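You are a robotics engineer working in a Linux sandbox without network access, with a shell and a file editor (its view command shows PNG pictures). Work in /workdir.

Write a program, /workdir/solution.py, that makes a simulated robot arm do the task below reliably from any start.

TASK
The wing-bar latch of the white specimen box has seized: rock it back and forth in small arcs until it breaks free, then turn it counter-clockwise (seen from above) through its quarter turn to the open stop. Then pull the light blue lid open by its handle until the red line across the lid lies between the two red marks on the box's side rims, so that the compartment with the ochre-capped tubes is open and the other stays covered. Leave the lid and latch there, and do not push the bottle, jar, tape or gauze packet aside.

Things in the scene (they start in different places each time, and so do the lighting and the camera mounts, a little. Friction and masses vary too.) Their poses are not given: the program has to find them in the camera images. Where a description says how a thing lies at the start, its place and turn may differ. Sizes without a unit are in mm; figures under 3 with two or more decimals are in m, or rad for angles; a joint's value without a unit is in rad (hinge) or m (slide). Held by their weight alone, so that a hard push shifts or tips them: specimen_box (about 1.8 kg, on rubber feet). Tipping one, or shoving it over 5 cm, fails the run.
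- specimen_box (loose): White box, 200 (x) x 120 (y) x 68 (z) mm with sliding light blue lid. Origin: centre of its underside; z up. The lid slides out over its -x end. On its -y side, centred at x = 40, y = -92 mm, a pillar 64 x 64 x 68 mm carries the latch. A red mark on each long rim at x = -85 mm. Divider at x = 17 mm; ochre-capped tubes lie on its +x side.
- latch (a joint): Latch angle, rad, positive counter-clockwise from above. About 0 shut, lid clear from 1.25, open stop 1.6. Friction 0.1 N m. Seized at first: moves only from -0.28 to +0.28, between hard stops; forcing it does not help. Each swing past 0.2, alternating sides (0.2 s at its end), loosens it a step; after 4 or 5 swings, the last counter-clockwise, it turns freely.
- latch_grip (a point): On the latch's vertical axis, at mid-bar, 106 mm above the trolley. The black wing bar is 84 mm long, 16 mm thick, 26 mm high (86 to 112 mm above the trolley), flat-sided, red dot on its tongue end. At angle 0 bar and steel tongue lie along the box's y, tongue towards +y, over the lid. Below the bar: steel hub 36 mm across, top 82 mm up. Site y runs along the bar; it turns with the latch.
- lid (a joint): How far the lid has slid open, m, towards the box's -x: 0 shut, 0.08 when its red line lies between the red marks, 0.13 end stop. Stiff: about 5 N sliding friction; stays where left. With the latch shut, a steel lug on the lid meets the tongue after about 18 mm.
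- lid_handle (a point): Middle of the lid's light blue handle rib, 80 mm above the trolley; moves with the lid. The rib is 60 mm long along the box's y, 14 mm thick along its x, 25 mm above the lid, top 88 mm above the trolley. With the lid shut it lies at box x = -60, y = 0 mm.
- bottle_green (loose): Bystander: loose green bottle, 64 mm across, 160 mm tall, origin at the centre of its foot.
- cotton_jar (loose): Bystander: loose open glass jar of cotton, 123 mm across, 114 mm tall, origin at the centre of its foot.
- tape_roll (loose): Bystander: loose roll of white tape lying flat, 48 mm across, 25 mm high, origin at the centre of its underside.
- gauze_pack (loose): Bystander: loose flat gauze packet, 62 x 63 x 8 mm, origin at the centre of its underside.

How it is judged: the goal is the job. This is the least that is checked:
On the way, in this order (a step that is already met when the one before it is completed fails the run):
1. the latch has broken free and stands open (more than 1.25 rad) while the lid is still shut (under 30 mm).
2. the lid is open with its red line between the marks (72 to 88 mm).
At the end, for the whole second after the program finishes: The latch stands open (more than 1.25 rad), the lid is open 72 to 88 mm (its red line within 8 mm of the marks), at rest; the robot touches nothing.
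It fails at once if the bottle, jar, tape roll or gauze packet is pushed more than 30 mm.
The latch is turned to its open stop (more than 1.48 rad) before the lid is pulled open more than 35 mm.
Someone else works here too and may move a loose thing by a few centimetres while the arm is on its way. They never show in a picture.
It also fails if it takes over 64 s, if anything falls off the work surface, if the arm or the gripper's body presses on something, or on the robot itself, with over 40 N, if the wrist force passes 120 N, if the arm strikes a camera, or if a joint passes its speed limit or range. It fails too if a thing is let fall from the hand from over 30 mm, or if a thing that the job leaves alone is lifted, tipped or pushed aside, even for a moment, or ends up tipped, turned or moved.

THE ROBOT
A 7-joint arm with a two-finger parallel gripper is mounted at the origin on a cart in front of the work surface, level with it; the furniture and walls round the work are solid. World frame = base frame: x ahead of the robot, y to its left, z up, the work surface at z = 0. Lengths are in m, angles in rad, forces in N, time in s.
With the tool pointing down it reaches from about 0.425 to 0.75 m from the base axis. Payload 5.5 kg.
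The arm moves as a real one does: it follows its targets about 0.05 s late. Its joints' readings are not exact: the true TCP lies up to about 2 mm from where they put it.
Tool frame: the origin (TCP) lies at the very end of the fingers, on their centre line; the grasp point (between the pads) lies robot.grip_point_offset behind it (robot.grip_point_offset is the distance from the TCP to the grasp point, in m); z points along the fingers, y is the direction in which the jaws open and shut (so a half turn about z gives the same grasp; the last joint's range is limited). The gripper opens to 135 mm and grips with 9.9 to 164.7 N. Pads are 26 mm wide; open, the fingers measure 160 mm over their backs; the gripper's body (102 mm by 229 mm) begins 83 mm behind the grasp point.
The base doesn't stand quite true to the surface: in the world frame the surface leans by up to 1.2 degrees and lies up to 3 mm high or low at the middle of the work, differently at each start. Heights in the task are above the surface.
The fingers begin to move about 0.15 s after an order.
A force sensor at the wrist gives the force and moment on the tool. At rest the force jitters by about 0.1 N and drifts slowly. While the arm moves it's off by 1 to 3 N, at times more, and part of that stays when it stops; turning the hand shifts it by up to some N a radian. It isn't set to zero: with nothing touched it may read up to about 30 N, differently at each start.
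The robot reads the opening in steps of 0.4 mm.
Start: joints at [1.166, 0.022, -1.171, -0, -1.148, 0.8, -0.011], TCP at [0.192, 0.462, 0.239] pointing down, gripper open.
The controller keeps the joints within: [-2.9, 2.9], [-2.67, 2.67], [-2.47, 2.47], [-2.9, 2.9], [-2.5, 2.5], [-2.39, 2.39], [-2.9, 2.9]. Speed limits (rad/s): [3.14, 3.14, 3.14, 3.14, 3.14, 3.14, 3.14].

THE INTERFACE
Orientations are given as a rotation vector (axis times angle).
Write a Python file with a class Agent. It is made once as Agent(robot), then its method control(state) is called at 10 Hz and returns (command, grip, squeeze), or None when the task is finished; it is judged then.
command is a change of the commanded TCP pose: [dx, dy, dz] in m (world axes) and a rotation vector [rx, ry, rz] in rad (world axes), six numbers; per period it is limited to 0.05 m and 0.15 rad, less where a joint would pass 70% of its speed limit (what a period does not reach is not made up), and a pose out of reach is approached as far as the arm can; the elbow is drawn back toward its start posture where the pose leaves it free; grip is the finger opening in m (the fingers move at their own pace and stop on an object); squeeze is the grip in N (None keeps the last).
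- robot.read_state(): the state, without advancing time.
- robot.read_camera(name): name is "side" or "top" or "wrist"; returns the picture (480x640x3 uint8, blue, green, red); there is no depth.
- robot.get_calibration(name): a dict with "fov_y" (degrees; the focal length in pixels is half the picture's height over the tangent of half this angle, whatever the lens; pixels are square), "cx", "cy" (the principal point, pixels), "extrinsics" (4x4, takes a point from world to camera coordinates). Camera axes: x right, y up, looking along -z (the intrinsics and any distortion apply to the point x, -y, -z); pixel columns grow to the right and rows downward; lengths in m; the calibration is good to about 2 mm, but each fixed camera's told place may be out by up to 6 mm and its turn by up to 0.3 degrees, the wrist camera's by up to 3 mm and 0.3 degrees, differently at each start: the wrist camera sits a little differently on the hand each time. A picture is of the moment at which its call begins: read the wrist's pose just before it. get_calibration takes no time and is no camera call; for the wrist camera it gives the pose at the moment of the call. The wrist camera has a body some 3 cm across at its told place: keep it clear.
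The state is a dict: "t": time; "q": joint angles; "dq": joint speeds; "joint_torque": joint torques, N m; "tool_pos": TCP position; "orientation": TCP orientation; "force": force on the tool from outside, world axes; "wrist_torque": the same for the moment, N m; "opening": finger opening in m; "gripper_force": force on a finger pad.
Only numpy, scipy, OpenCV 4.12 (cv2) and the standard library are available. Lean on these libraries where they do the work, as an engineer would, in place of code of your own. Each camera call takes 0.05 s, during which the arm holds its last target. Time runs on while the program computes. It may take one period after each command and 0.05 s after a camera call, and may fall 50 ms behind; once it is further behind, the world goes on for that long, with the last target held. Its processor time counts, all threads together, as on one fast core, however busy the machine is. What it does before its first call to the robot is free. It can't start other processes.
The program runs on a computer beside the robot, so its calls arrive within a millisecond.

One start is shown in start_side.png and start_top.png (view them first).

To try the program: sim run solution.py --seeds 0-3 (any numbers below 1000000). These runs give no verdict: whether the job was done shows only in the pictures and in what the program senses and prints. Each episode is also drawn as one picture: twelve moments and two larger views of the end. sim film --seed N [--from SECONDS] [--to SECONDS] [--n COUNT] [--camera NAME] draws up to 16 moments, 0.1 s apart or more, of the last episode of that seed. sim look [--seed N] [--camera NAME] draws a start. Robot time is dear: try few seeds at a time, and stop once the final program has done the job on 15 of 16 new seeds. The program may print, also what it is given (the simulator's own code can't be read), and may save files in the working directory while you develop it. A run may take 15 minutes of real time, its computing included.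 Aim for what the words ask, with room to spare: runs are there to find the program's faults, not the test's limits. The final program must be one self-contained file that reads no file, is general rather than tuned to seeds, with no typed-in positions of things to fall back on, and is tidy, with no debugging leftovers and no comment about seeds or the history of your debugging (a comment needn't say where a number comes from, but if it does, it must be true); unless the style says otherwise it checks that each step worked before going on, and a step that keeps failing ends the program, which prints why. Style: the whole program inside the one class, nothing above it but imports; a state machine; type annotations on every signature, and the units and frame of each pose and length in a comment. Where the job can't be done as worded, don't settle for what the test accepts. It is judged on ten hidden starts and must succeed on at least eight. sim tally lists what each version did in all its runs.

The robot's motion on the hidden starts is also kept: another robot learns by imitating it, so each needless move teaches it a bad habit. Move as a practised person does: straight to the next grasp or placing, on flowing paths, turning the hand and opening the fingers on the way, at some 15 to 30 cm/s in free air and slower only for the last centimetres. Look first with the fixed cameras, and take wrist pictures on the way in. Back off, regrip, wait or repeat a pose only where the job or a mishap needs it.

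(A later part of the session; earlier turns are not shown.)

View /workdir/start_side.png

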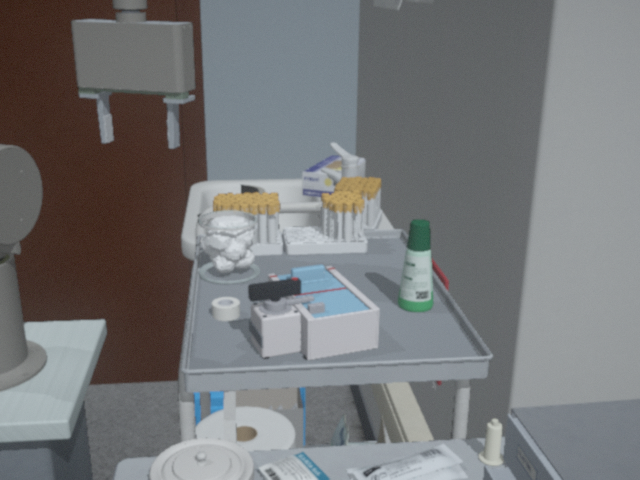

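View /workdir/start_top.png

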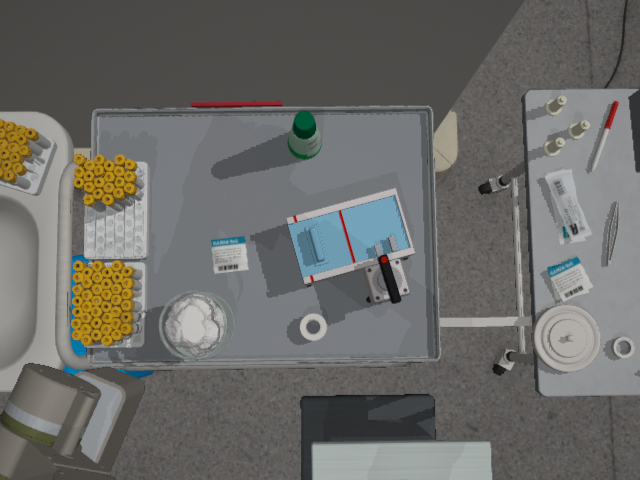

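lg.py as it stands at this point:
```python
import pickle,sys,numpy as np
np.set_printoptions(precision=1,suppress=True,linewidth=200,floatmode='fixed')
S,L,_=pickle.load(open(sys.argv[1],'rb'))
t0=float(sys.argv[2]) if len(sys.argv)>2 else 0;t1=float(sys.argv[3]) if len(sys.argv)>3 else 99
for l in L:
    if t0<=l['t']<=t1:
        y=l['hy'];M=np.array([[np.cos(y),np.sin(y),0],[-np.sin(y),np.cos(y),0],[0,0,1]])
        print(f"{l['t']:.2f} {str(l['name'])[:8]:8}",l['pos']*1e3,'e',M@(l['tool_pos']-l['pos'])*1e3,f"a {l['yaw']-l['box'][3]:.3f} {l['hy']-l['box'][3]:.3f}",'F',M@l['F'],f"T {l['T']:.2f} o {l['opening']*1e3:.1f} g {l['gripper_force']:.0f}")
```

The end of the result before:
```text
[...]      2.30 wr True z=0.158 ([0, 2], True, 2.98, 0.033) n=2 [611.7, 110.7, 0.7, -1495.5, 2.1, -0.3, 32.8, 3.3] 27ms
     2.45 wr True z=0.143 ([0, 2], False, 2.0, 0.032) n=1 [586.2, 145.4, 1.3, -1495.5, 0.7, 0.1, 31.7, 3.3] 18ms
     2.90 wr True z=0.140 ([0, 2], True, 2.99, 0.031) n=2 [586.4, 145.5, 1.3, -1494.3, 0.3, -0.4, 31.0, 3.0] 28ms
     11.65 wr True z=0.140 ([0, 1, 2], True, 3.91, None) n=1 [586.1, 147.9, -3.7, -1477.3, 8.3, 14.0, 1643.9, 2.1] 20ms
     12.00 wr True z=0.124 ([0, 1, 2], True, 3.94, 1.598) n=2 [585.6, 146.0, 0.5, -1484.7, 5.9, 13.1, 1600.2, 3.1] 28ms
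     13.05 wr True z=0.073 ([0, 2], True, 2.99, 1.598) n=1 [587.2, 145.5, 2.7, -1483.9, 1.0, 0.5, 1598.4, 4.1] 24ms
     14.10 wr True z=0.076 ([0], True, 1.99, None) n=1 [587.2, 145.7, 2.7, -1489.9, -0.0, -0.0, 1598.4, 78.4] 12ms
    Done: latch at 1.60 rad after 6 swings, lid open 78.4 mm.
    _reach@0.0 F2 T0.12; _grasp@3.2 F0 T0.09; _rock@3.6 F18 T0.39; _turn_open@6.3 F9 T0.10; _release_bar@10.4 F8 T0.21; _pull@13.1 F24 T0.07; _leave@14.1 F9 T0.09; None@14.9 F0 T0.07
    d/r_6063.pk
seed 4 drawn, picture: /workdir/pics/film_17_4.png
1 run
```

```bash
cd /workdir; cat solution.py; awk 'length>100' solution.py
```

```text
from collections.abc import Callable
from typing import Any

import cv2
import numpy as np
from scipy.optimize import least_squares
from scipy.spatial.transform import Rotation


class Agent:
    """Rocks the seized latch free, turns it open and slides the lid to its marks.

    Units are m, rad, N and s. The world frame is the robot's base frame. The box frame
    has its origin at the centre of the box's underside, z up; the lid opens towards -x.
    The hand points down. Its pose is the TCP position (world), a yaw and a pitch. The yaw
    is the direction of the jaws' travel about world z, equal to the box's yaw when they
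    close along box x; the wrist camera then looks across the box from the latch's side.
    The pitch, about the jaws' travel, tips the gripper's body towards that side.

    The box is found by its red features: two rim marks, the lid's line, the bar's dot.
    Each state is a method that sets the hand's velocity and the grip for one period.
    """

    PERIOD = 0.1  # s
    ARM_LAG = 0.05  # s

    # The box estimate is a vector: origin (m, world), yaw (rad, about world z), lean (rad,
    # about world x and y), latch angle (rad, counter-clockwise), lid travel (m).
    X, Y, Z, YAW, LEAN_X, LEAN_Y, LATCH, LID = range(8)
    SPREAD = np.array([0.05, 0.05, 0.004, 0.3, 0.008, 0.008, 0.15, 0.02])  # of a prior guess

    NEAR_MARK, FAR_MARK, DOT = range(3)  # the small red features ("spots")

    # Geometry: m, box frame, lid shut.
    MARKS = np.array([[-0.085, -0.0545, 0.068], [-0.085, 0.0545, 0.068]])
    LINE = np.array([[-0.005, -0.048, 0.063], [-0.005, 0.048, 0.063]])  # its two ends
    BAR_TOP = np.array([0.040, -0.092, 0.112])  # on the latch's axis
    DOT_RADIUS = 0.034  # from the latch's axis to the red dot
    LATCH_GRIP = np.array([0.040, -0.092, 0.106])  # grasp point on the bar
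    HANDLE_GRIP = np.array([-0.060, -0.015, 0.083])  # grasp point on the rib's near half
    BAR_THICKNESS = 0.016
    RIB_THICKNESS = 0.014
    CLEAR_HEIGHT = 0.128  # TCP height at which the fingers pass over bar and rib
    CRUISE_HEIGHT = 0.185  # TCP height at which they pass over the bottle

    # The gripper's body is kept within the arm's working range, as walls stand beyond it.
    RANGE_AHEAD = 0.75  # m, along world x
    BODY_CORNER = np.array([0.1145, 0.051, 0.0945])  # m from the TCP, box axes, hand upright
    MAX_PITCH = 0.25  # rad

    # Latch angles (rad, from shut) and lid travel (m).
    SWING = 0.245  # past the 0.2 that loosens it, short of the stop at 0.28
    SEIZED_LIMIT = 0.36  # a latch that gets this far is free
    OPEN_STOP = 1.6
    OPEN_ENOUGH = 1.52  # the least that is taken for the open stop
    LID_GOAL = 0.080
    LID_TOLERANCE = 0.004

    # Finger openings (m), grip (N) and load limits.
    VIEW_OPENING = 0.060  # the wrist camera sees line and near mark either side of a finger
    NEAR_OPENING = 0.044
    BAR_SQUEEZE = 30.0
    RIB_SQUEEZE = 12.0  # light, so that the pads slip before they can tip the box
    STOP_TORQUE = 0.3  # N m about world z: a sudden rise by this much is a stop
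    TORQUE_DRIFT = 0.5  # N m per rad: the most that turning the hand shifts the reading
    TOUCH_FORCE = 12.0  # N, world z: a finger has landed on something
    JAM_FORCE = 15.0  # N along the slide: the lid is caught

    MAX_SWINGS = 10
    MAX_PULLS = 4
    MAX_RETRIES = 3
    TIME_LIMIT = 60.0  # s

    def __init__(self, robot: Any) -> None:
        self.robot = robot
        self.sensed: dict[str, Any] = robot.read_state()
        self.pos = np.array(self.sensed["tool_pos"])  # commanded TCP: m, world
        self.yaw = self._hand_yaw()  # commanded: rad, about world z
        self.pitch = 0.0  # commanded: rad, about the jaws' travel
        self.pitch_goal = 0.0  # rad
        self.velocity = np.zeros(3)  # m/s, world
        self.yaw_rate = 0.0  # rad/s, about world z
        self.grip = self.VIEW_OPENING  # m
        self.squeeze = self.BAR_SQUEEZE  # N

        self.box = np.zeros(8)
        self.prior = np.zeros(8)  # what was known of the box before the views below
        self.views: list[dict[str, Any]] = []  # wrist sightings since the box last moved
        self.looks_due: list[float] = []  # distances from the grasp (m) for wrist pictures
        self.misses = 0  # tries at the last of those pictures that did not show the box

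        self.latch_open = False  # False: the bar is the thing to grasp; True: the handle
        self.swings = 0
        self.pulls = 0
        self.retries = 0
        self.failure = ""  # why the job is being given up, if it is
        self.free_force = np.zeros(3)  # N, world: sensor reading with nothing touched
        self.free_torque = 0.0  # N m, about world z: reading while the latch turns freely
        self.goal = self.pos.copy()  # TCP at the end of a pull or a lift: m, world
        self.pull_way = 1.0  # +1 while the lid is being opened, -1 while it is eased back
        self.ticks = 0  # periods spent in the present state
        self.dwell = 0  # periods for which its end condition has held
        self.state: Callable[[], None] | None = self._find_box

    def control(self, state: dict[str, Any]) -> tuple[np.ndarray, float, float] | None:
        """Runs the present state; returns the pose step (m, rad; world), grip and squeeze."""
        self.sensed = state
        if self.state is not None and state["t"] > self.TIME_LIMIT:
            self._stop("out of time")
        if self.state is not None:
            self.ticks += 1
            self.state()
        if self.state is None:
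            return None
        step = self.velocity * self.PERIOD
        before = Rotation.from_euler("xz", [self.pitch, self.yaw])
        self.pos = self.pos + step
        self.yaw += self.yaw_rate * self.PERIOD
        self.pitch += np.clip(self.pitch_goal - self.pitch, -0.03, 0.03)
        turn = Rotation.from_euler("xz", [self.pitch, self.yaw]) * before.inv()
        return np.r_[step, turn.as_rotvec()], self.grip, self.squeeze

    # ---------------------------------------------------------------- transitions

    def _enter(self, state: Callable[[], None]) -> None:
        """Changes state and runs it at once, so that no period is spent idle."""
        self.state, self.ticks, self.dwell = state, 1, 0
        state()

    def _stop(self, reason: str) -> None:
        print(f"Stopped: {reason}.")
        self.state = None

    def _give_up(self, reason: str) -> None:
        """Lets go, backs off and stops."""
        self.failure = reason
        self._enter(self._back_off)

    def _retry(self, reason: str) -> None:
        """Lets go and backs off for a new approach, unless that has been tried too often."""
        self.retries += 1
        if self.retries > self.MAX_RETRIES:
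            return self._give_up(reason)
        print(f"Trying again: {reason}.")
        self._enter(self._back_off)

    # --------------------------------------------------------------------- states

    def _find_box(self) -> None:
        """Finds the box in the top picture."""
        if self._look_from_top():
            self._enter(self._reach)
        elif self.ticks > self.MAX_RETRIES:
            self._stop("the top camera does not show the box")

    def _reach(self) -> None:
        """Glides to the bar or the handle, correcting the aim with wrist pictures."""
        if self.ticks == 1:
            self.looks_due = [0.13, 0.075] if self.latch_open else [0.17, 0.10, 0.06]
            self.misses = 0
            self._forget_views()
        self._look_if_due()
        goal, yaw = self._grasp_pose()
        clear = self.box[self.Z] + self.CLEAR_HEIGHT  # m, world z
        if self.ticks == 1 or self.velocity[2] > 0 or self.pos[2] > clear:
            self._zero_sensor()
        lined_up = not self.looks_due and self._misfit(goal, yaw) < 0.002

        if self._force()[2] > self.TOUCH_FORCE:
            self._retry("a finger landed on something")
        elif self.misses > 2:
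            self._retry("the wrist camera does not show the box")
        elif self.ticks > 80:
            self._retry("the grasp is out of reach")
        elif lined_up and self.sensed["tool_pos"][2] < goal[2] + 0.012:
            self._enter(self._grasp)
        else:
            self.grip = self.VIEW_OPENING if self.looks_due else self.NEAR_OPENING
            self._glide(goal, yaw)

    def _grasp(self) -> None:
        """Closes the fingers and checks that they hold something of the right thickness."""
        self.grip = 0.0
        self.squeeze = self.RIB_SQUEEZE if self.latch_open else self.BAR_SQUEEZE
        if self.sensed["opening"] > self.NEAR_OPENING - 0.010:
            # The fingers are slow to start: the hand settles meanwhile.
            if self._force()[2] > self.TOUCH_FORCE:
                return self._retry("a finger landed on something")
            self._steer(*self._grasp_pose(), 0.08, sink=0.08)
            self._zero_sensor()
        else:
            self.velocity, self.yaw_rate = self._give_way(), 0.0
        thickness = self.RIB_THICKNESS if self.latch_open else self.BAR_THICKNESS
        pressing = self.sensed["gripper_force"] > 0.5 * self.squeeze
        if pressing and abs(self.sensed["opening"] - thickness) < 0.003:
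            if self.latch_open:
                self._enter(self._check_lid)
            elif self.box[self.LATCH] > self.SEIZED_LIMIT:
                self._enter(self._turn_open)
            else:
                self._enter(self._rock)
        elif self.ticks > 15:
            self._retry(f"the fingers closed to {self.sensed['opening'] * 1000:.0f} mm")

    def _rock(self) -> None:
        """One swing and a short hold; clockwise first, so that the fourth ends towards open."""
        side = 1.0 if self.swings % 2 else -1.0
        if self.dwell or self._turn_to(side * self.SWING, 1.1):
            self.dwell += 1
            self.velocity, self.yaw_rate = self._give_way(), 0.0
        if self.dwell > 3:
            self.swings += 1
            self._enter(self._turn_open if side > 0 and self.swings >= 4 else self._rock)

    def _turn_open(self) -> None:
        """Feels its way past the seized stop, then turns on to the open stop."""
        angle = self.box[self.LATCH]  # rad
        rate = np.interp(angle, [self.SEIZED_LIMIT - 0.04, self.SEIZED_LIMIT, 1.3, 1.53],
                         [0.3, 1.1, 1.1, 0.25])  # rad/s
        if not self._at_stop() and not self._turn_to(self.OPEN_STOP + 0.015, rate):
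            return
        if angle > self.OPEN_ENOUGH:
            self.latch_open = True
            self._enter(self._release_bar)
        elif angle > self.SEIZED_LIMIT + 0.1:
            self._retry("the latch caught part of the way")
        elif self.swings < self.MAX_SWINGS:
            self._enter(self._rock)
        else:
            self._give_up("the latch does not break free")

    def _release_bar(self) -> None:
        """Opens the fingers, and sets off for the handle once they are off the bar."""
        self.grip = self.VIEW_OPENING
        self.velocity, self.yaw_rate = np.zeros(3), 0.0
        if self._fingers_free():
            self._enter(self._reach)
        elif self.ticks > 15:
            self._stop("the fingers do not open")

    def _check_lid(self) -> None:
        """With the handle held, compares the red line with the marks, before and after a pull."""
        self.velocity = np.zeros(3)
        self._forget_views()
        if not self._look_from_wrist() or self.views[-1]["line"] is None:
            if self.ticks > 2:
                self._retry("the lid's line cannot be seen")
        elif self.box[self.LATCH] < self.OPEN_ENOUGH and self.pulls == 0:
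            self.latch_open = False
            self._retry("the latch is short of its open stop")
        elif abs(self.box[self.LID] - self.LID_GOAL) < self.LID_TOLERANCE:
            self._enter(self._leave)
        elif self.pulls < self.MAX_PULLS:
            self._enter(self._pull)
        else:
            self._give_up("the lid does not come to the marks")

    def _pull(self) -> None:
        """Slides the lid towards the marks, going by the hand's measured travel."""
        slide = -np.array([np.cos(self.box[self.YAW]), np.sin(self.box[self.YAW]), 0.0])  # world
        if self.ticks == 1:
            travel = self.LID_GOAL - self.box[self.LID]  # m
            self.goal, self.pull_way = self.sensed["tool_pos"] + travel * slide, np.sign(travel)
            self.pulls += 1
        self.box[self.LID] = self.LID_GOAL - (self.goal - self.sensed["tool_pos"]) @ slide
        to_go = self.LID_GOAL - self.box[self.LID] - self.ARM_LAG * (self.velocity @ slide)  # m
        self.dwell = self.dwell + 1 if abs(self._force() @ slide) > self.JAM_FORCE else 0
        if self.dwell > 1 or self.ticks > 40:
            self._retry("the lid is caught")
        elif self.pull_way * to_go > 0.0015:
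            along = self._ramp(to_go * slide, (self.velocity @ slide) * slide, 0.10, 0.3)
            give = self._give_way()
            self.velocity = along + give - (give @ slide) * slide
        elif self.velocity.any():
            self.velocity = np.zeros(3)  # the arm comes to rest before the lid is checked
        else:
            self._enter(self._check_lid)

    def _leave(self) -> None:
        """Lets go of the handle and lifts clear."""
        if self._let_go_and_rise(self.CLEAR_HEIGHT):
            print(f"Done: latch at {self.box[self.LATCH]:.2f} rad after {self.swings} swings, "
                  f"lid open {self.box[self.LID] * 1000:.1f} mm.")
            self.state = None

    def _back_off(self) -> None:
        """Lets go and rises for a wider view after a setback."""
        if not self._let_go_and_rise(self.CRUISE_HEIGHT + 0.03):
            return
        if self.failure:
            return self._stop(self.failure)
        self._forget_views()
        if not self._look_from_wrist():
            self._look_from_top()
        self._enter(self._reach)

    # --------------------------------------------------------------------- motion

    def _grasp_pose(self) -> tuple[np.ndarray, float]:
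        """TCP position (m, world) and hand yaw (rad) for the next grasp."""
        if self.latch_open:
            point, yaw = self.HANDLE_GRIP - [self.box[self.LID], 0, 0], self.box[self.YAW]
        else:
            point, yaw = self.LATCH_GRIP, self.box[self.YAW] + self.box[self.LATCH]
        return self._to_world(self.box, point) - [0, 0, self.robot.grip_point_offset], yaw

    def _handle_pitch(self) -> float:
        """The least pitch (rad) that keeps the gripper's body in range to the pull's end."""
        end = self._to_world(self.box, self.HANDLE_GRIP - [self.LID_GOAL, 0, 0])  # m, world
        ahead = np.abs(self._box_axes(self.box)[0, :2])  # world x per box x and per box y
        overhang = end[0] + ahead @ self.BODY_CORNER[:2] - self.RANGE_AHEAD  # m
        return float(np.clip(overhang / (self.BODY_CORNER[2] * ahead[1]), 0.0, self.MAX_PITCH))
< truncated lines 313-341 >
... rate: np.ndarray, top: float, accel: float) -> np.ndarray:
        """The next rate that closes `error` (m or rad) within a top rate and acceleration."""
        size, gain = np.linalg.norm(error), accel * self.PERIOD
        braking = np.sqrt(gain**2 / 4 + 2 * accel * size) - gain / 2
        change = error / max(size, 1e-9) * min(top, braking, size / self.PERIOD) - rate
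        limit = 2 * gain if change @ rate < 0 else 1.4 * gain
        return rate + change * min(1.0, limit / max(np.linalg.norm(change), 1e-9))

    def _steer(self, goal: np.ndarray, yaw: float, speed: float, sink: float = 0.15) -> None:
        """Heads for `goal` (m, world) and `yaw` (rad) at `speed` across, `sink` down (m/s)."""
        across = self._ramp(goal[:2] - self.pos[:2], self.velocity[:2], speed, 0.45)
        up = self._ramp(goal[2:] - self.pos[2:], self.velocity[2:], sink, 0.6)
        self.velocity = np.r_[across, up]
        self._swivel(yaw, 1.4)

    def _swivel(self, yaw: float, rate: float) -> None:
        """Heads for `yaw` (rad, about world z) at up to `rate` (rad/s)."""
        self.yaw_rate = self._ramp(np.array([yaw - self.yaw]), np.array([self.yaw_rate]),
                                   rate, 3.5).item()

    def _turn_to(self, angle: float, rate: float) -> bool:
        """Turns the held bar to latch `angle` (rad) at up to `rate` (rad/s); True if there."""
        yaw = self.box[self.YAW] + angle
        self.velocity = self._give_way()
        self._swivel(yaw, rate)
        self.box[self.LATCH] = self.yaw + self.yaw_rate * self.PERIOD - self.box[self.YAW]
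        return abs(yaw - self.yaw) < 0.003

    def _let_go_and_rise(self, height: float) -> bool:
        """Opens, then lifts the TCP to `height` (m above the surface); True when done."""
        self.grip = self.NEAR_OPENING
        if self.ticks == 1:
            self.goal = np.r_[self.pos[:2], max(self.pos[2], self.box[self.Z] + height)]
            self.velocity, self.yaw_rate = np.zeros(3), 0.0
        if self._fingers_free():
            self._steer(self.goal, self.yaw, 0.15)
        return self.sensed["tool_pos"][2] > self.goal[2] - 0.003

    # -------------------------------------------------------------------- feeling

    def _hand_yaw(self) -> float:
        """Measured hand yaw: rad, about world z."""
        jaws = -Rotation.from_rotvec(self.sensed["orientation"]).as_matrix()[:, 1]
        return float(np.arctan2(jaws[1], jaws[0]))

    def _zero_sensor(self) -> None:
        self.free_force = np.array(self.sensed["force"])

    def _force(self) -> np.ndarray:
        """Contact force on the hand: N, world."""
        return self.sensed["force"] - self.free_force

    def _at_stop(self) -> bool:
        """Whether a counter-clockwise turn has met a stop; follows the sensor's slow drift."""
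        torque = self.sensed["wrist_torque"][2]  # N m, about world z
        if self.ticks == 1:
            self.free_torque = torque
        drift = self.TORQUE_DRIFT * abs(self.yaw_rate) * self.PERIOD
        self.free_torque += np.clip(torque - self.free_torque, -drift, drift)
        return self.free_torque - torque > self.STOP_TORQUE

    def _fingers_free(self) -> bool:
        """Whether the fingers are open wider than the bar or the rib."""
        return self.sensed["opening"] > self.BAR_THICKNESS + 0.003

    def _give_way(self) -> np.ndarray:
        """Velocity (m/s, world) that yields to loads, so that the box is not shoved or lifted."""
        force = self._force()
        excess = force - np.clip(force, [-4.0, -4.0, 0.0], [4.0, 4.0, 9.0])  # N, world
        return np.clip(0.0008 * excess, -0.012, 0.012)

    # --------------------------------------------------------------------- seeing

    def _box_axes(self, box: np.ndarray) -> np.ndarray:
        """Rotation from the box frame to the world frame."""
        return Rotation.from_euler("zxy", box[self.YAW:self.LEAN_Y + 1]).as_matrix()

    def _to_world(self, box: np.ndarray, points: np.ndarray) -> np.ndarray:
        """Takes points (m) from the box frame to the world frame."""
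        return points @ self._box_axes(box).T + box[:3]

    def _spots(self, box: np.ndarray) -> np.ndarray:
        """The near mark, the far mark and the bar's dot: m, box frame."""
        angle = box[self.LATCH]
        dot = self.BAR_TOP + self.DOT_RADIUS * np.array([-np.sin(angle), np.cos(angle), 0.0])
        return np.vstack([self.MARKS, dot])

    def _on_level(self, box: np.ndarray, eye: np.ndarray, rays: np.ndarray,
                  height: float | np.ndarray) -> np.ndarray:
        """Where `rays` from `eye` (m, world) cross box z = `height`: x, y in m, box frame."""
        axes = self._box_axes(box)
        eye, rays = (eye - box[:3]) @ axes, rays @ axes
        return eye[:2] + rays[..., :2] * ((height - eye[2]) / rays[..., 2])[..., None]

    def _shoot(self, camera: str) -> dict[str, Any]:
        """Takes a picture, with its camera's place (m, world) and world ray to pixel matrix."""
        lens = self.robot.get_calibration(camera)
        picture = self.robot.read_camera(camera)
        pose = np.linalg.inv(lens["extrinsics"])
        focal = picture.shape[0] / 2 / np.tan(np.radians(lens["fov_y"]) / 2)  # pixels
        intrinsics = np.array([[focal, 0, -lens["cx"]], [0, -focal, -lens["cy"]], [0, 0, -1]])
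        return {"picture": picture, "eye": pose[:3, 3], "to_pixel": intrinsics @ pose[:3, :3].T}

    def _red_blobs(self, shot: dict[str, Any]) -> list[np.ndarray]:
        """The rays (world) through the pixels of each red blob inside a picture."""
        blue, green, red = cv2.split(shot["picture"].astype(np.float32))
        other = np.maximum(blue, green)
        ochre = green - blue > 0.4 * (red - green)
        mask = (red > 1.35 * other) & (red > other + 20) & ~ochre
        _, labels, stats, _ = cv2.connectedComponentsWithStats(mask.astype(np.uint8))
        to_ray = np.linalg.inv(shot["to_pixel"])
        blobs = []
        for label, (left, top, width, height, area) in enumerate(stats):
            whole = left > 0 and top > 0 and left + width < mask.shape[1]
            if label > 0 and whole and 6 <= area <= 4000:
                rows, cols = np.nonzero(labels[top:top + height, left:left + width] == label)
                blobs.append(np.c_[cols + left, rows + top, np.ones(area)] @ to_ray.T)
        return blobs

    def _bar_heading(self, box: np.ndarray, shot: dict[str, Any], dot: np.ndarray) -> float | None:
        """Box yaw plus latch angle (rad): the direction in which the bar's edges are sharpest.

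        `dot` is the ray (world) to the bar's red dot. None if no direction stands out.
        """
        pivot = np.r_[self._on_level(box, shot["eye"], dot, self.BAR_TOP[2]), self.BAR_TOP[2]]
        across, along = np.meshgrid(np.arange(-0.014, 0.0141, 0.0005),
                                    np.arange(-0.066, -0.009, 0.002))  # m, from the dot
        angles = box[self.LATCH] + np.arange(-0.2, 0.201, 0.008)  # rad
        grid = np.exp(1j * angles)[:, None, None] * (across + 1j * along)
        points = pivot + np.stack([grid.real, grid.imag, np.zeros(grid.shape)], axis=-1)
        pixels = (self._to_world(box, points.reshape(-1, 3)) - shot["eye"]) @ shot["to_pixel"].T
        pixels = (pixels[:, :2] / pixels[:, 2:]).reshape(-1, across.shape[1], 2)
        if pixels.min() < 0 or (pixels.max(axis=(0, 1)) > shot["picture"].shape[1::-1]).any():
            return None
        grey = cv2.cvtColor(shot["picture"], cv2.COLOR_BGR2GRAY)
        patches = cv2.remap(grey, pixels.astype(np.float32), None, cv2.INTER_LINEAR)
        profiles = np.log(patches + 10.0).reshape(grid.shape).mean(axis=1)
        sharpness = (np.diff(profiles, axis=1) ** 2).sum(axis=1)
        weights = np.maximum(sharpness - 0.8 * sharpness.max(), 0.0)
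        if weights[0] > 0 or weights[-1] > 0 or sharpness.max() < 1.5 * np.median(sharpness):
            return None
        return float(box[self.YAW] + np.average(angles, weights=weights))

    def _guesses(self, eye: np.ndarray, blobs: list[np.ndarray], known: bool) -> list[np.ndarray]:
        """Box vectors that put some small blob on a spot and the line along some long blob."""
        flat = np.r_[0.0, 0.0, self.box[self.Z], np.zeros(5)]  # x and y as in the world
        yaws, small = [], []
        for rays in blobs:
            points = self._on_level(flat, eye, rays, self.LINE[0, 2])
            variances, directions = np.linalg.eigh(np.cov(points.T))
            width, length = np.sqrt(12 * np.abs(variances))  # m
            if 0.025 < length < 0.13 and width < 0.009:
                across = np.arctan2(directions[1, 0], directions[0, 0])
                yaws += [across, across + np.pi]
            elif 0.006 < length < 0.016:
                small.append(rays.mean(axis=0))
        yaws = [self.yaw + np.angle(np.exp(1j * (yaw - self.yaw))) for yaw in yaws]
        if known:
            yaws = [yaw for yaw in yaws if abs(yaw - self.box[self.YAW]) < 0.6]
            yaws.append(self.box[self.YAW])
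        guesses = [self.box.copy()]
        for yaw in yaws:
            turned = self.box.copy()
            turned[self.YAW] = yaw
            axes = self._box_axes(turned)[:2, :2]
            for spot in self._spots(turned):
                for ray in small:
                    guess = turned.copy()
                    guess[:2] += axes @ (self._on_level(turned, eye, ray, spot[2]) - spot[:2])
                    if not known or np.linalg.norm(guess[:2] - self.box[:2]) < 0.1:
                        guesses.append(guess)
        return guesses

    def _match(self, box: np.ndarray, eye: np.ndarray, rays: np.ndarray) -> dict[str, Any]:
        """Sorts red rays (world) into the features that `box` predicts."""
        view: dict[str, Any] = {"eye": eye, "spots": {}, "line": None, "bar": None, "score": 0.0}
        for index, spot in enumerate(self._spots(box)):
            offsets = self._on_level(box, eye, rays, spot[2]) - spot[:2]  # m, box frame
            near = (np.abs(offsets) < [0.012, 0.012]).all(axis=1)
            if index != self.DOT and box[self.LID] > self.LID_GOAL - 0.025:
                near &= offsets[:, 1] * np.sign(spot[1]) > -0.006  # the line may touch the mark
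            size = np.ptp(offsets[near], axis=0) if near.sum() >= 6 else np.zeros(2)  # m
            if 0.007 < size[1] < 0.018 and (index != self.DOT or size[0] > 0.007):  # not hidden
                view["spots"][index] = rays[near].mean(axis=0)
                view["score"] += 1 - 20 * np.linalg.norm(offsets[near].mean(axis=0))
        points = self._on_level(box, eye, rays, self.LINE[0, 2])
        near = (np.abs(points - [self.LINE[0, 0] - box[self.LID], 0.0]) < [0.018, 0.042]).all(axis=1)
        if near.sum() >= 20 and np.ptp(points[near, 1]) > 0.02 and points[near, 0].std() < 0.004:
            half = points[near, 1] > np.median(points[near, 1])
            view["line"] = np.array([rays[near][half].mean(axis=0), rays[near][~half].mean(axis=0)])
            view["score"] += 1
        return view

    def _sight(self, shot: dict[str, Any], known: bool) -> tuple[np.ndarray, dict[str, Any]]:
        """The best guess of the box in a picture, with the features that bear it out."""
        blobs = self._red_blobs(shot)
        rays = np.vstack([np.empty((0, 3))] + [blob[::1 + len(blob) // 300] for blob in blobs])
        return max(((guess, self._match(guess, shot["eye"], rays))
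                    for guess in self._guesses(shot["eye"], blobs, known)),
                   key=lambda pair: pair[1]["score"])

    def _fit(self, prior: np.ndarray, views: list[dict[str, Any]]) -> np.ndarray:
        """The box vector that best explains `views`, held loosely to `prior`."""

        def residuals(deviation: np.ndarray) -> np.ndarray:
            box = prior + deviation * self.SPREAD
            spots = self._spots(box)
            errors = [deviation]  # each in units of its expected size
            for view in views:
                if view["spots"]:
                    seen = spots[list(view["spots"])]
                    rays = np.array(list(view["spots"].values()))
                    points = self._on_level(box, view["eye"], rays, seen[:, 2])
                    errors.append((points - seen[:, :2]).ravel() / 0.0004)
                if view["line"] is not None:
                    points = self._on_level(box, view["eye"], view["line"], self.LINE[0, 2])
                    errors.append((points[:, 0] - self.LINE[0, 0] + box[self.LID]) / 0.0004)
                if view["bar"] is not None:
                    errors.append([(box[self.YAW] + box[self.LATCH] - view["bar"]) / 0.008])
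            return np.concatenate(errors)

        fit = least_squares(residuals, np.zeros(8), loss="soft_l1", f_scale=2.0, ftol=1e-3,
                            x_scale="jac", max_nfev=15)
        return prior + fit.x * self.SPREAD

    def _forget_views(self) -> None:
        """Starts the fit afresh from the present estimate, as the box may have moved."""
        self.prior, self.views = self.box.copy(), []
        self.prior[[self.LEAN_X, self.LEAN_Y]] = 0.0

    def _look_if_due(self) -> None:
        """Takes the next wrist picture of an approach; the last one has to show the box."""
        goal, yaw = self._grasp_pose()
        to_go = self._misfit(goal, yaw) + self.pos[2] - goal[2]  # m
        if not self.looks_due or to_go > self.looks_due[0]:
            return
        seen = self._look_from_wrist()
        if len(self.looks_due) > 1 or (seen and self._misfit(*self._grasp_pose()) < 0.03):
            self.looks_due.pop(0)
        elif not seen:
            self.misses += 1

    def _look_from_top(self) -> bool:
        """Searches the whole top picture for the box; True if it is found."""
        guess, view = self._sight(self._shoot("top"), known=False)
        if view["score"] < 2.5:
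            return False
        fitted = self._fit(guess, [view])
        # From so far away the picture tells the place and yaw, but not the height or lean.
        planar = [self.X, self.Y, self.YAW, self.LID]
        self.box[planar] = fitted[planar]
        return True

    def _look_from_wrist(self) -> bool:
        """Refines the estimate with a wrist picture; True if the box is in it."""
        shot = self._shoot("wrist")
        guess, view = self._sight(shot, known=True)
        if view["score"] < 1.5:
            return False
        if self.DOT in view["spots"]:
            view["bar"] = self._bar_heading(guess, shot, view["spots"][self.DOT])
        moved = (np.linalg.norm(guess[:2] - self.box[:2]) > 0.005
                 or abs(guess[self.YAW] - self.box[self.YAW]) > 0.04)
        if moved or not self.views:
            self.box = guess
            self._forget_views()
        self.views.append(view)
        self.box = self._fit(self.prior, self.views)
        return True
        near = (np.abs(points - [self.LINE[0, 0] - box[self.LID], 0.0]) < [0.018, 0.042]).all(axis=1)
```

```bash
cd /workdir; python3 - <<'E'
s=open('/workdir/solution.py').read()
def rep(a,b):
    global s
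    assert s.count(a)==1,(s.count(a),a)
    s=s.replace(a,b)
rep("    LINE = np.array([[-0.005, -0.048, 0.063], [-0.005, 0.048, 0.063]])  # its two ends\n","    LINE_X, LINE_Z = -0.005, 0.063  # the lid's red line, which runs along y\n")
s=s.replace("self.LINE[0, 2]","self.LINE_Z").replace("self.LINE[0, 0]","self.LINE_X")
rep("""    NEAR_MARK, FAR_MARK, DOT = range(3)  # the small red features ("spots")""","""    DOT = 2  # index among the small red features ("spots"), after the two marks""")
rep("""        points = self._on_level(box, eye, rays, self.LINE_Z)
        near =""","""        points = self._on_level(box, eye, rays, self.LINE_Z)  # m, box frame
        near =""")
rep("near = (np.abs(offsets) < [0.012, 0.012]).all(axis=1)","near = (np.abs(offsets) < 0.012).all(axis=1)")
rep("""        \"\"\"Box vectors that put some small blob on a spot and the line along some long blob.\"\"\"
""","""        \"\"\"Box vectors that put some small blob on a spot and the line along some long blob.

        `eye` is the camera's place (m, world). If the box is `known`, only guesses near the
        present estimate are made.
        \"\"\"
""")
rep("""        \"\"\"Sorts red rays (world) into the features that `box` predicts.\"\"\"""","""        \"\"\"Sorts red rays from `eye` (m, world) into the features that `box` predicts.\"\"\"""")
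rep("errors = [deviation]  # each in units of its expected size","errors = [deviation]  # each over its expected size: 0.0004 m, or 0.008 rad")
rep("""        moved = (np.linalg.norm(guess[:2] - self.box[:2]) > 0.005
                 or abs(guess[self.YAW] - self.box[self.YAW]) > 0.04)""","""        moved = (np.linalg.norm(guess[:2] - self.box[:2]) > 0.005  # m
                 or abs(guess[self.YAW] - self.box[self.YAW]) > 0.04)  # rad""")
rep("""        if self.latch_open:
            height = np.interp""","""        if self.latch_open:  # TCP height (m, world z) by misfit (m)
            height = np.interp""")
rep("""0.003:
            if self.latch_open:""","""0.003:  # m
            if self.latch_open:""")
rep("""    def _zero_sensor(self) -> None:
""","""    def _zero_sensor(self) -> None:
        \"\"\"Takes the present force reading as that of a hand touching nothing.\"\"\"
""")
rep("""    def _stop(self, reason: str) -> None:
""","""    def _stop(self, reason: str) -> None:
        \"\"\"Ends the program and says why.\"\"\"
""")
open('/workdir/solution.py','w').write(s)
E
awk 'length>100' solution.py; sim run solution.py --seeds 1000-1007
```

```text
seed 1000: ran (14.7 s)
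  peaks (forces smoothed over 0.04 s; joint_speed as a share of its limit): {'wrist_N': 23.11, 'joint_speed': 0.53}
  printed:
    Done: latch at 1.61 rad after 4 swings, lid open 79.0 mm.
seed 1001: ran (14.3 s)
  peaks (forces smoothed over 0.04 s; joint_speed as a share of its limit): {'wrist_N': 25.32, 'joint_speed': 0.55}
  printed:
    Done: latch at 1.60 rad after 4 swings, lid open 77.6 mm.
seed 1002: ran (14.5 s)
  peaks (forces smoothed over 0.04 s; joint_speed as a share of its limit): {'wrist_N': 24.17, 'joint_speed': 0.57}
  printed:
    Done: latch at 1.60 rad after 4 swings, lid open 79.4 mm.
seed 1003: ran (17.0 s)
  peaks (forces smoothed over 0.04 s; joint_speed as a share of its limit): {'wrist_N': 22.53, 'joint_speed': 0.53}
  printed:
    Done: latch at 1.58 rad after 6 swings, lid open 79.4 mm.
seed 1004: ran (16.7 s)
  peaks (forces smoothed over 0.04 s; joint_speed as a share of its limit): {'wrist_N': 21.61, 'joint_speed': 0.55}
  printed:
    Done: latch at 1.60 rad after 6 swings, lid open 78.9 mm.
seed 1005: ran (14.2 s)
  peaks (forces smoothed over 0.04 s; joint_speed as a share of its limit): {'wrist_N': 24.55, 'joint_speed': 0.53}
  printed:
    Done: latch at 1.60 rad after 4 swings, lid open 78.3 mm.
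seed 1006: ran (15.0 s)
  peaks (forces smoothed over 0.04 s; joint_speed as a share of its limit): {'wrist_N': 23.21, 'joint_speed': 0.51}
  printed:
    Done: latch at 1.60 rad after 4 swings, lid open 78.6 mm.
seed 1007: ran (14.5 s)
  peaks (forces smoothed over 0.04 s; joint_speed as a share of its limit): {'wrist_N': 36.27, 'joint_speed': 0.48}
  printed:
    Done: latch at 1.60 rad after 4 swings, lid open 79.0 mm.
seed 1000 drawn, picture: /workdir/pics/film_25_1000.png
seed 1001 drawn, picture: /workdir/pics/film_25_1001.png
seed 1002 drawn, picture: /workdir/pics/film_25_1002.png
seed 1003 drawn, picture: /workdir/pics/film_25_1003.png
seed 1004 drawn, picture: /workdir/pics/film_25_1004.png
seed 1005 drawn, picture: /workdir/pics/film_25_1005.png
seed 1006 drawn, picture: /workdir/pics/film_25_1006.png
seed 1007 drawn, picture: /workdir/pics/film_25_1007.png
8 run
```

```bash
cd /workdir; cat solution.py wrap.py > dev.py; sim run dev.py --seeds 1003,1004 | tee o.txt; for f in $(grep -o 'd/r_.*pk' o.txt); do python3 lg.py $f 2.6 9.0 | cut -c1-14,50-; done
```

```text
seed 1003: ran (17.0 s)
  peaks (forces smoothed over 0.04 s; joint_speed as a share of its limit): {'wrist_N': 22.53, 'joint_speed': 0.53}
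  printed:
     0.00 top True z=0.238 ([0, 1, 2], True, 3.98, None) n=0 [558.1, 78.8, 0.0, -1722.8, 0.0, 0.0, 0.0, 0.4] 19ms
     1.85 wr True z=0.190 ([0, 2], True, 2.99, 0.017) n=1 [557.1, 75.6, 1.6, -1722.1, 0.1, 0.9, 16.8, 1.7] 18ms
     2.20 wr True z=0.162 ([0, 2], True, 3.0, 0.01) n=2 [557.9, 76.5, -0.2, -1716.2, 6.2, -0.8, 9.5, 0.8] 23ms
     2.35 wr True z=0.147 ([0, 2], True, 2.99, 0.008) n=3 [557.8, 76.7, -0.1, -1715.4, 7.0, -1.1, 8.6, 0.7] 26ms
     12.40 wr True z=0.138 ([0, 1, 2], True, 3.95, None) n=1 [555.9, 80.6, -1.0, -1673.2, 8.5, 6.2, 1618.8, 0.3] 21ms
     12.75 wr True z=0.127 ([0, 1, 2], True, 3.98, 1.574) n=2 [554.8, 79.2, 1.9, -1677.4, 5.0, 9.6, 1577.4, 0.9] 27ms
     13.70 wr True z=0.074 ([0, 2], True, 2.99, 1.579) n=1 [556.4, 78.1, 2.7, -1680.2, 0.4, 0.0, 1578.7, 3.7] 26ms
     14.85 wr True z=0.077 ([0], True, 1.99, None) n=1 [556.6, 78.3, 2.7, -1680.3, -0.0, 0.0, 1578.7, 79.4] 16ms
    Done: latch at 1.58 rad after 6 swings, lid open 79.4 mm.
    _reach@0.0 F2 T0.33; _grasp@2.8 F0 T0.33; _rock@3.2 F21 T0.64; _turn_open@6.9 F9 T0.22; _release_bar@11.2 F5 T0.00; _pull@13.7 F23 T0.31; _leave@14.8 F10 T0.30; None@15.7 F1 T0.15
    d/r_5581.pk
seed 1004: ran (16.7 s)
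  peaks (forces smoothed over 0.04 s; joint_speed as a share of its limit): {'wrist_N': 21.61, 'joint_speed': 0.55}
  printed:
     0.00 top True z=0.238 ([0, 1, 2], True, 3.97, None) n=0 [527.3, 146.0, 0.0, -1504.4, 0.0, 0.0, 0.0, 6.5] 19ms
     1.65 wr True z=0.189 ([0, 2], True, 2.99, 0.045) n=1 [531.0, 154.3, 3.6, -1502.8, 5.8, -1.6, 43.8, 8.1] 23ms
     1.90 wr True z=0.169 ([0, 2], True, 2.99, 0.044) n=2 [531.0, 154.4, 3.8, -1502.4, 5.9, -4.0, 44.1, 7.9] 26ms
     2.15 wr True z=0.140 ([0, 2], True, 2.99, 0.044) n=3 [531.6, 155.7, 2.1, -1497.3, 15.0, -4.7, 40.0, 7.4] 27ms
     12.20 wr True z=0.141 ([0, 1, 2], True, 3.92, None) n=1 [531.4, 160.3, -1.8, -1458.5, 9.0, 15.7, 1691.0, 2.0] 22ms
     12.55 wr True z=0.126 ([0, 1, 2], True, 3.93, 1.587) n=2 [530.8, 156.8, 5.3, -1474.3, 4.2, 4.2, 1591.0, 3.9] 28ms
     13.50 wr True z=0.077 ([0, 2], True, 2.98, 1.602) n=1 [531.8, 155.2, 4.9, -1487.3, -0.3, 0.7, 1601.1, 7.2] 24ms
     14.55 wr True z=0.080 ([0], True, 1.99, None) n=1 [532.6, 155.5, 4.9, -1484.0, -0.0, 0.0, 1601.1, 78.9] 12ms
    Done: latch at 1.60 rad after 6 swings, lid open 78.9 mm.
    _reach@0.0 F1 T0.13; _grasp@2.5 F1 T0.12; _rock@2.9 F17 T0.63; _turn_open@6.7 F12 T0.07; _release_bar@11.0 F8 T0.01; _pull@13.5 F21 T0.04; _leave@14.6 F12 T0.11; None@15.4 F1 T0.12
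    d/r_5273.pk
seed 1003 drawn, picture: /workdir/pics/film_27_1003.png
seed 1004 drawn, picture: /workdir/pics/film_27_1004.png
2 run
2.60 _reach   .6] a 0.009 0.008 F [-0.2 -0.1 -1.2] T -0.32 o 55.8 g 0
2.70 _reach   .0] a 0.009 0.008 F [-0.1 -0.2 -1.9] T -0.32 o 45.6 g 0
2.80 _grasp   .2] a 0.009 0.009 F [0.0 0.0 0.0] T -0.31 o 44.1 g 0
2.90 _grasp   .3] a 0.009 0.009 F [0.0 0.0 0.0] T -0.32 o 44.1 g 0
3.00 _grasp   .2] a 0.009 0.009 F [0.0 0.0 0.0] T -0.32 o 39.6 g 0
3.10 _grasp   .7] a 0.009 0.009 F [ 0.2  0.1 -0.1] T -0.33 o 22.2 g 0
3.20 _rock    .5] a 0.009 0.008 F [ 2.8 -4.0  9.8] T -0.40 o 15.8 g 30
3.30 _rock    .4] a -0.040 -0.014 F [ 4.4 -4.2 10.0] T -0.18 o 15.8 g 30
3.40 _rock    .4] a -0.138 -0.090 F [10.4 -3.4 10.7] T -0.14 o 15.8 g 30
3.50 _rock    .2] a -0.209 -0.172 F [ 7.5 -5.4 11.8] T -0.15 o 15.8 g 30
3.60 _rock    .0] a -0.245 -0.224 F [ 6.5 -6.7 12.2] T -0.15 o 15.8 g 30
3.70 _rock    .7] a -0.245 -0.240 F [ 6.9 -5.7 18.6] T -0.17 o 15.8 g 30
3.80 _rock    .1] a -0.245 -0.240 F [ 6.9 -5.6 19.1] T -0.17 o 15.8 g 30
3.90 _rock    .9] a -0.245 -0.240 F [ 6.8 -5.6 19.0] T -0.18 o 15.8 g 30
4.00 _rock    .7] a -0.196 -0.219 F [ 5.6 -6.1 18.8] T -0.42 o 15.8 g 30
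4.10 _rock    .5] a -0.098 -0.142 F [-0.1 -7.0 18.7] T -0.45 o 15.8 g 30
4.20 _rock    .3] a 0.012 -0.038 F [-8.6 -6.4 16.8] T -0.48 o 15.8 g 30
4.30 _rock    .9] a 0.122 0.071 F [-12.9  -4.5  16.4] T -0.46 o 15.8 g 30
4.40 _rock    .5] a 0.199 0.161 F [-13.1  -2.1  16.8] T -0.46 o 15.8 g 30
4.50 _rock    .1] a 0.241 0.217 F [-13.4  -1.8  15.7] T -0.47 o 15.8 g 30
4.60 _rock    .6] a 0.245 0.237 F [-7.4  1.4 14.2] T -0.44 o 15.8 g 30
4.70 _rock    .0] a 0.245 0.239 F [-3.9  2.5 13.3] T -0.43 o 15.8 g 30
4.80 _rock    .4] a 0.245 0.239 F [-3.7  2.6 13.4] T -0.43 o 15.8 g 30
4.90 _rock    .7] a 0.245 0.239 F [-3.8  5.3  4.0] T -0.44 o 15.8 g 30
5.00 _rock    .6] a 0.196 0.217 F [-2.6  5.4  3.6] T -0.19 o 15.8 g 30
5.10 _rock    .6] a 0.098 0.140 F [2.6 5.8 3.9] T -0.17 o 15.8 g 30
5.20 _rock    .7] a -0.012 0.036 F [7.8 5.9 4.9] T -0.14 o 15.8 g 30
5.30 _rock    .6] a -0.122 -0.073 F [5.3 6.5 3.6] T -0.18 o 15.8 g 30
5.40 _rock    .6] a -0.199 -0.164 F [5.6 7.2 4.5] T -0.17 o 15.8 g 30
5.50 _rock    .6] a -0.241 -0.221 F [5.2 7.8 4.2] T -0.15 o 15.8 g 30
5.60 _rock    .6] a -0.245 -0.242 F [6.6 7.4 4.2] T -0.17 o 15.8 g 30
5.70 _rock    .6] a -0.245 -0.243 F [6.5 7.5 4.3] T -0.17 o 15.8 g 30
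5.80 _rock    .6] a -0.245 -0.243 F [6.7 7.5 4.2] T -0.17 o 15.8 g 30
5.90 _rock    .6] a -0.245 -0.243 F [6.8 7.5 4.4] T -0.17 o 15.8 g 30
6.00 _rock    .6] a -0.196 -0.219 F [1.0 4.8 3.6] T -0.44 o 15.8 g 30
6.10 _rock    .6] a -0.098 -0.143 F [-4.1  3.4  0.9] T -0.48 o 15.8 g 30
6.20 _rock    .6] a 0.012 -0.039 F [-6.3  2.1  0.6] T -0.48 o 15.8 g 30
6.30 _rock    .6] a 0.122 0.071 F [-6.6  2.3  1.2] T -0.46 o 15.8 g 30
6.40 _rock    .6] a 0.199 0.162 F [-7.6  2.2  1.9] T -0.46 o 15.8 g 30
6.50 _rock    .6] a 0.241 0.219 F [-7.2  2.1  1.6] T -0.47 o 15.8 g 30
6.60 _rock    .6] a 0.245 0.240 F [-4.4  4.6  0.3] T -0.44 o 15.8 g 30
6.70 _rock    .6] a 0.245 0.242 F [-4.6  4.4  0.4] T -0.45 o 15.8 g 30
6.80 _rock    .6] a 0.245 0.242 F [-4.4  2.0  0.8] T -0.44 o 15.8 g 30
6.90 _turn_op .6] a 0.245 0.242 F [-4.6  2.0  0.8] T 0.00 o 15.8 g 30
7.00 _turn_op .6] a 0.275 0.258 F [-4.7  4.7 -0.9] T -0.01 o 15.8 g 30
7.10 _turn_op .5] a 0.305 0.287 F [-3.3  3.5 -0.2] T -0.22 o 15.8 g 30
7.20 _rock    .5] a 0.335 0.316 F [ 3.2  4.2 -0.8] T -0.64 o 15.8 g 30
7.30 _rock    .3] a 0.295 0.314 F [  0.1   1.7 -12.1] T 0.15 o 15.8 g 30
7.40 _rock    .3] a 0.206 0.247 F [ -0.1   1.2 -10.5] T 0.31 o 15.8 g 30
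7.50 _rock    .5] a 0.096 0.147 F [ 1.2 -1.5 -9.2] T 0.32 o 15.8 g 30
7.60 _rock    .7] a -0.014 0.037 F [ 1.8 -0.7 -9.8] T 0.33 o 15.8 g 30
7.70 _rock    .0] a -0.124 -0.073 F [  1.2  -1.2 -10.4] T 0.30 o 15.8 g 30
7.80 _rock    .1] a -0.200 -0.164 F [ 1.5 -0.9 -9.7] T 0.32 o 15.8 g 30
7.90 _rock    .3] a -0.241 -0.221 F [ 2.6 -3.2 -8.0] T 0.32 o 15.8 g 30
8.00 _rock    .9] a -0.245 -0.242 F [ 3.1 -5.4 -0.2] T 0.31 o 15.8 g 30
8.10 _rock    .8] a -0.245 -0.245 F [ 2.5 -4.5 -4.6] T 0.32 o 15.8 g 30
8.20 _rock    .4] a -0.245 -0.245 F [ 2.5 -4.3 -4.5] T 0.33 o 15.8 g 30
8.30 _rock    .1] a -0.245 -0.246 F [ 3.6 -2.7 -5.2] T 0.34 o 15.8 g 30
8.40 _rock    .3] a -0.196 -0.224 F [ 6.1 -0.5 -4.2] T 0.06 o 15.8 g 30
8.50 _rock    .6] a -0.098 -0.148 F [ 2.9 -2.3 -0.9] T 0.05 o 15.8 g 30
8.60 _rock    .7] a 0.012 -0.043 F [ 0.5 -3.2 -1.2] T 0.03 o 15.8 g 30
8.70 _rock    .8] a 0.122 0.067 F [-2.4 -3.2 -0.2] T 0.02 o 15.8 g 30
8.80 _rock    .8] a 0.199 0.159 F [-5.8 -2.9  0.2] T 0.01 o 15.8 g 30
8.90 _rock    .8] a 0.241 0.217 F [-5.0 -2.7  0.4] T 0.03 o 15.8 g 30
9.00 _rock    .8] a 0.245 0.238 F [-3.8 -2.9  0.4] T 0.06 o 15.8 g 30
2.60 _grasp   .5] a 0.040 0.040 F [0.0 0.0 0.0] T 0.04 o 44.1 g 0
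2.70 _grasp   .1] a 0.040 0.040 F [0.0 0.0 0.0] T 0.04 o 39.6 g 0
2.80 _grasp   .6] a 0.040 0.040 F [-0.4  0.2  0.2] T 0.04 o 22.2 g 0
2.90 _rock    .4] a 0.040 0.039 F [-0.9 -2.9 11.0] T -0.02 o 15.8 g 30
3.00 _rock    .3] a -0.009 0.018 F [ 0.1 -2.9 11.3] T 0.18 o 15.8 g 30
3.10 _rock    .1] a -0.107 -0.059 F [ 6.1 -2.9 12.1] T 0.21 o 15.8 g 30
3.20 _rock    .8] a -0.189 -0.148 F [ 8.0 -3.2 12.0] T 0.20 o 15.8 g 30
3.30 _rock    .6] a -0.237 -0.209 F [ 5.0 -4.2 12.2] T 0.58 o 15.8 g 30
3.40 _rock    .3] a -0.245 -0.235 F [ 5.2 -4.9 12.3] T 0.52 o 15.8 g 30
3.50 _rock    .1] a -0.245 -0.239 F [ 5.7 -5.1 12.6] T 0.53 o 15.8 g 30
3.60 _rock    .2] a -0.245 -0.239 F [ 5.7 -5.0 12.6] T 0.52 o 15.8 g 30
3.70 _rock    .5] a -0.245 -0.239 F [ 5.5 -4.9 12.6] T 0.53 o 15.8 g 30
3.80 _rock    .8] a -0.196 -0.219 F [ 5.6 -5.0 13.5] T -0.09 o 15.8 g 30
3.90 _rock    .2] a -0.098 -0.142 F [-0.5 -5.8 12.7] T -0.12 o 15.8 g 30
4.00 _rock    .4] a 0.012 -0.038 F [-8.0 -5.4 11.2] T -0.11 o 15.8 g 30
4.10 _rock    .6] a 0.122 0.071 F [-11.8  -3.1  11.1] T -0.09 o 15.8 g 30
4.20 _rock    .8] a 0.199 0.162 F [-10.7  -1.8  10.5] T -0.08 o 15.8 g 30
4.30 _rock    .9] a 0.241 0.218 F [-10.2  -1.9   9.7] T -0.10 o 15.8 g 30
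4.40 _rock    .0] a 0.245 0.238 F [-11.9  -1.6  10.2] T -0.07 o 15.8 g 30
4.50 _rock    .0] a 0.245 0.240 F [-12.1  -1.8  10.1] T -0.08 o 15.8 g 30
4.60 _rock    .1] a 0.245 0.240 F [-5.9 -2.5 10.2] T -0.06 o 15.8 g 30
4.70 _rock    .2] a 0.245 0.241 F [-4.2 -5.2 10.8] T -0.07 o 15.8 g 30
4.80 _rock    .4] a 0.196 0.216 F [-1.8 -4.7 10.4] T 0.19 o 15.8 g 30
4.90 _rock    .5] a 0.098 0.140 F [ 3.0 -1.4  7.8] T 0.20 o 15.8 g 30
5.00 _rock    .5] a -0.012 0.036 F [10.7 -1.5  8.5] T 0.22 o 15.8 g 30
5.10 _rock    .5] a -0.122 -0.073 F [10.0 -0.5  9.0] T 0.18 o 15.8 g 30
5.20 _rock    .5] a -0.199 -0.163 F [12.7  0.2  9.7] T 0.18 o 15.8 g 30
5.30 _rock    .5] a -0.241 -0.220 F [12.2  0.1 10.0] T 0.20 o 15.8 g 30
5.40 _rock    .6] a -0.245 -0.239 F [ 9.3 -0.2  9.0] T 0.46 o 15.8 g 30
5.50 _rock    .6] a -0.245 -0.240 F [ 7.4 -1.2  9.1] T 0.49 o 15.8 g 30
5.60 _rock    .6] a -0.245 -0.241 F [ 3.4 -2.6  9.0] T 0.49 o 15.8 g 30
5.70 _rock    .6] a -0.245 -0.241 F [ 3.0 -2.9  9.0] T 0.49 o 15.8 g 30
5.80 _rock    .6] a -0.196 -0.219 F [ 1.9 -3.2  9.0] T -0.09 o 15.8 g 30
5.90 _rock    .6] a -0.098 -0.142 F [-3.5 -3.8  9.2] T -0.12 o 15.8 g 30
6.00 _rock    .6] a 0.012 -0.038 F [-7.8 -3.3  4.9] T -0.12 o 15.8 g 30
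6.10 _rock    .6] a 0.122 0.071 F [-7.6 -1.7  4.4] T -0.09 o 15.8 g 30
6.20 _rock    .6] a 0.199 0.162 F [-8.4 -2.1  3.4] T -0.07 o 15.8 g 30
6.30 _rock    .6] a 0.241 0.219 F [-8.2 -1.5  2.8] T -0.10 o 15.8 g 30
6.40 _rock    .6] a 0.245 0.240 F [-7.5 -1.5  2.5] T -0.06 o 15.8 g 30
6.50 _rock    .6] a 0.245 0.242 F [-7.4 -1.5  2.6] T -0.07 o 15.8 g 30
6.60 _rock    .6] a 0.245 0.242 F [-7.3 -1.4  2.6] T -0.07 o 15.8 g 30
6.70 _turn_op .6] a 0.245 0.242 F [-7.4 -1.5  2.7] T 0.00 o 15.8 g 30
6.80 _turn_op .6] a 0.275 0.257 F [-8.6 -1.0  2.8] T -0.01 o 15.8 g 30
6.90 _turn_op .6] a 0.305 0.286 F [-6.0 -0.6  0.4] T -0.07 o 15.8 g 30
7.00 _rock    .5] a 0.335 0.314 F [-1.1 -1.7 -1.8] T -0.52 o 15.8 g 30
7.10 _rock    .3] a 0.295 0.311 F [ 2.9  2.6 -8.7] T -0.10 o 15.8 g 30
7.20 _rock    .6] a 0.206 0.245 F [ 1.1  0.8 -8.2] T 0.33 o 15.8 g 30
7.30 _rock    .1] a 0.096 0.145 F [ 7.6 -1.1  4.4] T 0.34 o 15.8 g 30
7.40 _rock    .1] a -0.014 0.035 F [10.5 -0.8  6.2] T 0.33 o 15.8 g 30
7.50 _rock    .1] a -0.124 -0.074 F [10.8  0.1  4.7] T 0.32 o 15.8 g 30
7.60 _rock    .1] a -0.200 -0.164 F [10.5  0.4  5.5] T 0.32 o 15.8 g 30
7.70 _rock    .2] a -0.241 -0.219 F [11.0  1.3 10.2] T 0.30 o 15.8 g 30
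7.80 _rock    .2] a -0.245 -0.238 F [4.7 3.7 3.8] T 0.62 o 15.8 g 30
7.90 _rock    .2] a -0.245 -0.239 F [2.8 3.7 3.2] T 0.63 o 15.8 g 30
8.00 _rock    .2] a -0.245 -0.239 F [2.8 3.8 3.0] T 0.63 o 15.8 g 30
8.10 _rock    .2] a -0.245 -0.239 F [2.6 3.9 3.0] T 0.63 o 15.8 g 30
8.20 _rock    .2] a -0.196 -0.219 F [3.4 2.3 3.0] T 0.02 o 15.8 g 30
8.30 _rock    .2] a -0.098 -0.142 F [-2.9  2.8  2.1] T -0.00 o 15.8 g 30
8.40 _rock    .2] a 0.012 -0.038 F [-8.0 -0.0  1.4] T -0.01 o 15.8 g 30
8.50 _rock    .2] a 0.122 0.071 F [-7.0  1.8  1.2] T 0.02 o 15.8 g 30
8.60 _rock    .2] a 0.199 0.162 F [-6.5  2.0  2.6] T 0.04 o 15.8 g 30
8.70 _rock    .2] a 0.241 0.219 F [-6.9  2.0  2.6] T 0.06 o 15.8 g 30
8.80 _rock    .2] a 0.245 0.240 F [-7.0  2.0  2.7] T 0.06 o 15.8 g 30
8.90 _rock    .2] a 0.245 0.242 F [-7.2  1.9  2.6] T 0.06 o 15.8 g 30
9.00 _rock    .2] a 0.245 0.242 F [-7.1  2.0  2.6] T 0.07 o 15.8 g 30
```

```bash
cd /workdir; python3 - <<'E'
s=open('/workdir/solution.py').read()
def rep(a,b):
    global s
    assert s.count(a)==1,(s.count(a),a)
    s=s.replace(a,b)
rep('''"""One swing and a short hold; clockwise first, so that the fourth ends towards open."""
        side = 1.0 if self.swings % 2 else -1.0''','''"""One swing and a short hold; the odd swings, and so the last, go counter-clockwise."""
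        side = -1.0 if self.swings % 2 else 1.0''')
rep("            self._enter(self._turn_open if side > 0 and self.swings >= 4 else self._rock)\n","            loose = side > 0 and self.swings >= self.USUAL_SWINGS\n            self._enter(self._turn_open if loose else self._rock)\n")
rep("    MAX_SWINGS = 10\n","    USUAL_SWINGS = 5  # enough for a latch that needs four or five\n    MAX_SWINGS = 11\n")
open('/workdir/solution.py','w').write(s)
E
sim run solution.py --seeds 1003,1004 | grep -v drawn
```

```text
seed 1003: ran (15.6 s)
  peaks (forces smoothed over 0.04 s; joint_speed as a share of its limit): {'wrist_N': 24.75, 'joint_speed': 0.53}
  printed:
    Done: latch at 1.59 rad after 5 swings, lid open 79.4 mm.
seed 1004: ran (15.3 s)
  peaks (forces smoothed over 0.04 s; joint_speed as a share of its limit): {'wrist_N': 21.96, 'joint_speed': 0.54}
  printed:
    Done: latch at 1.61 rad after 5 swings, lid open 78.7 mm.
2 run
```

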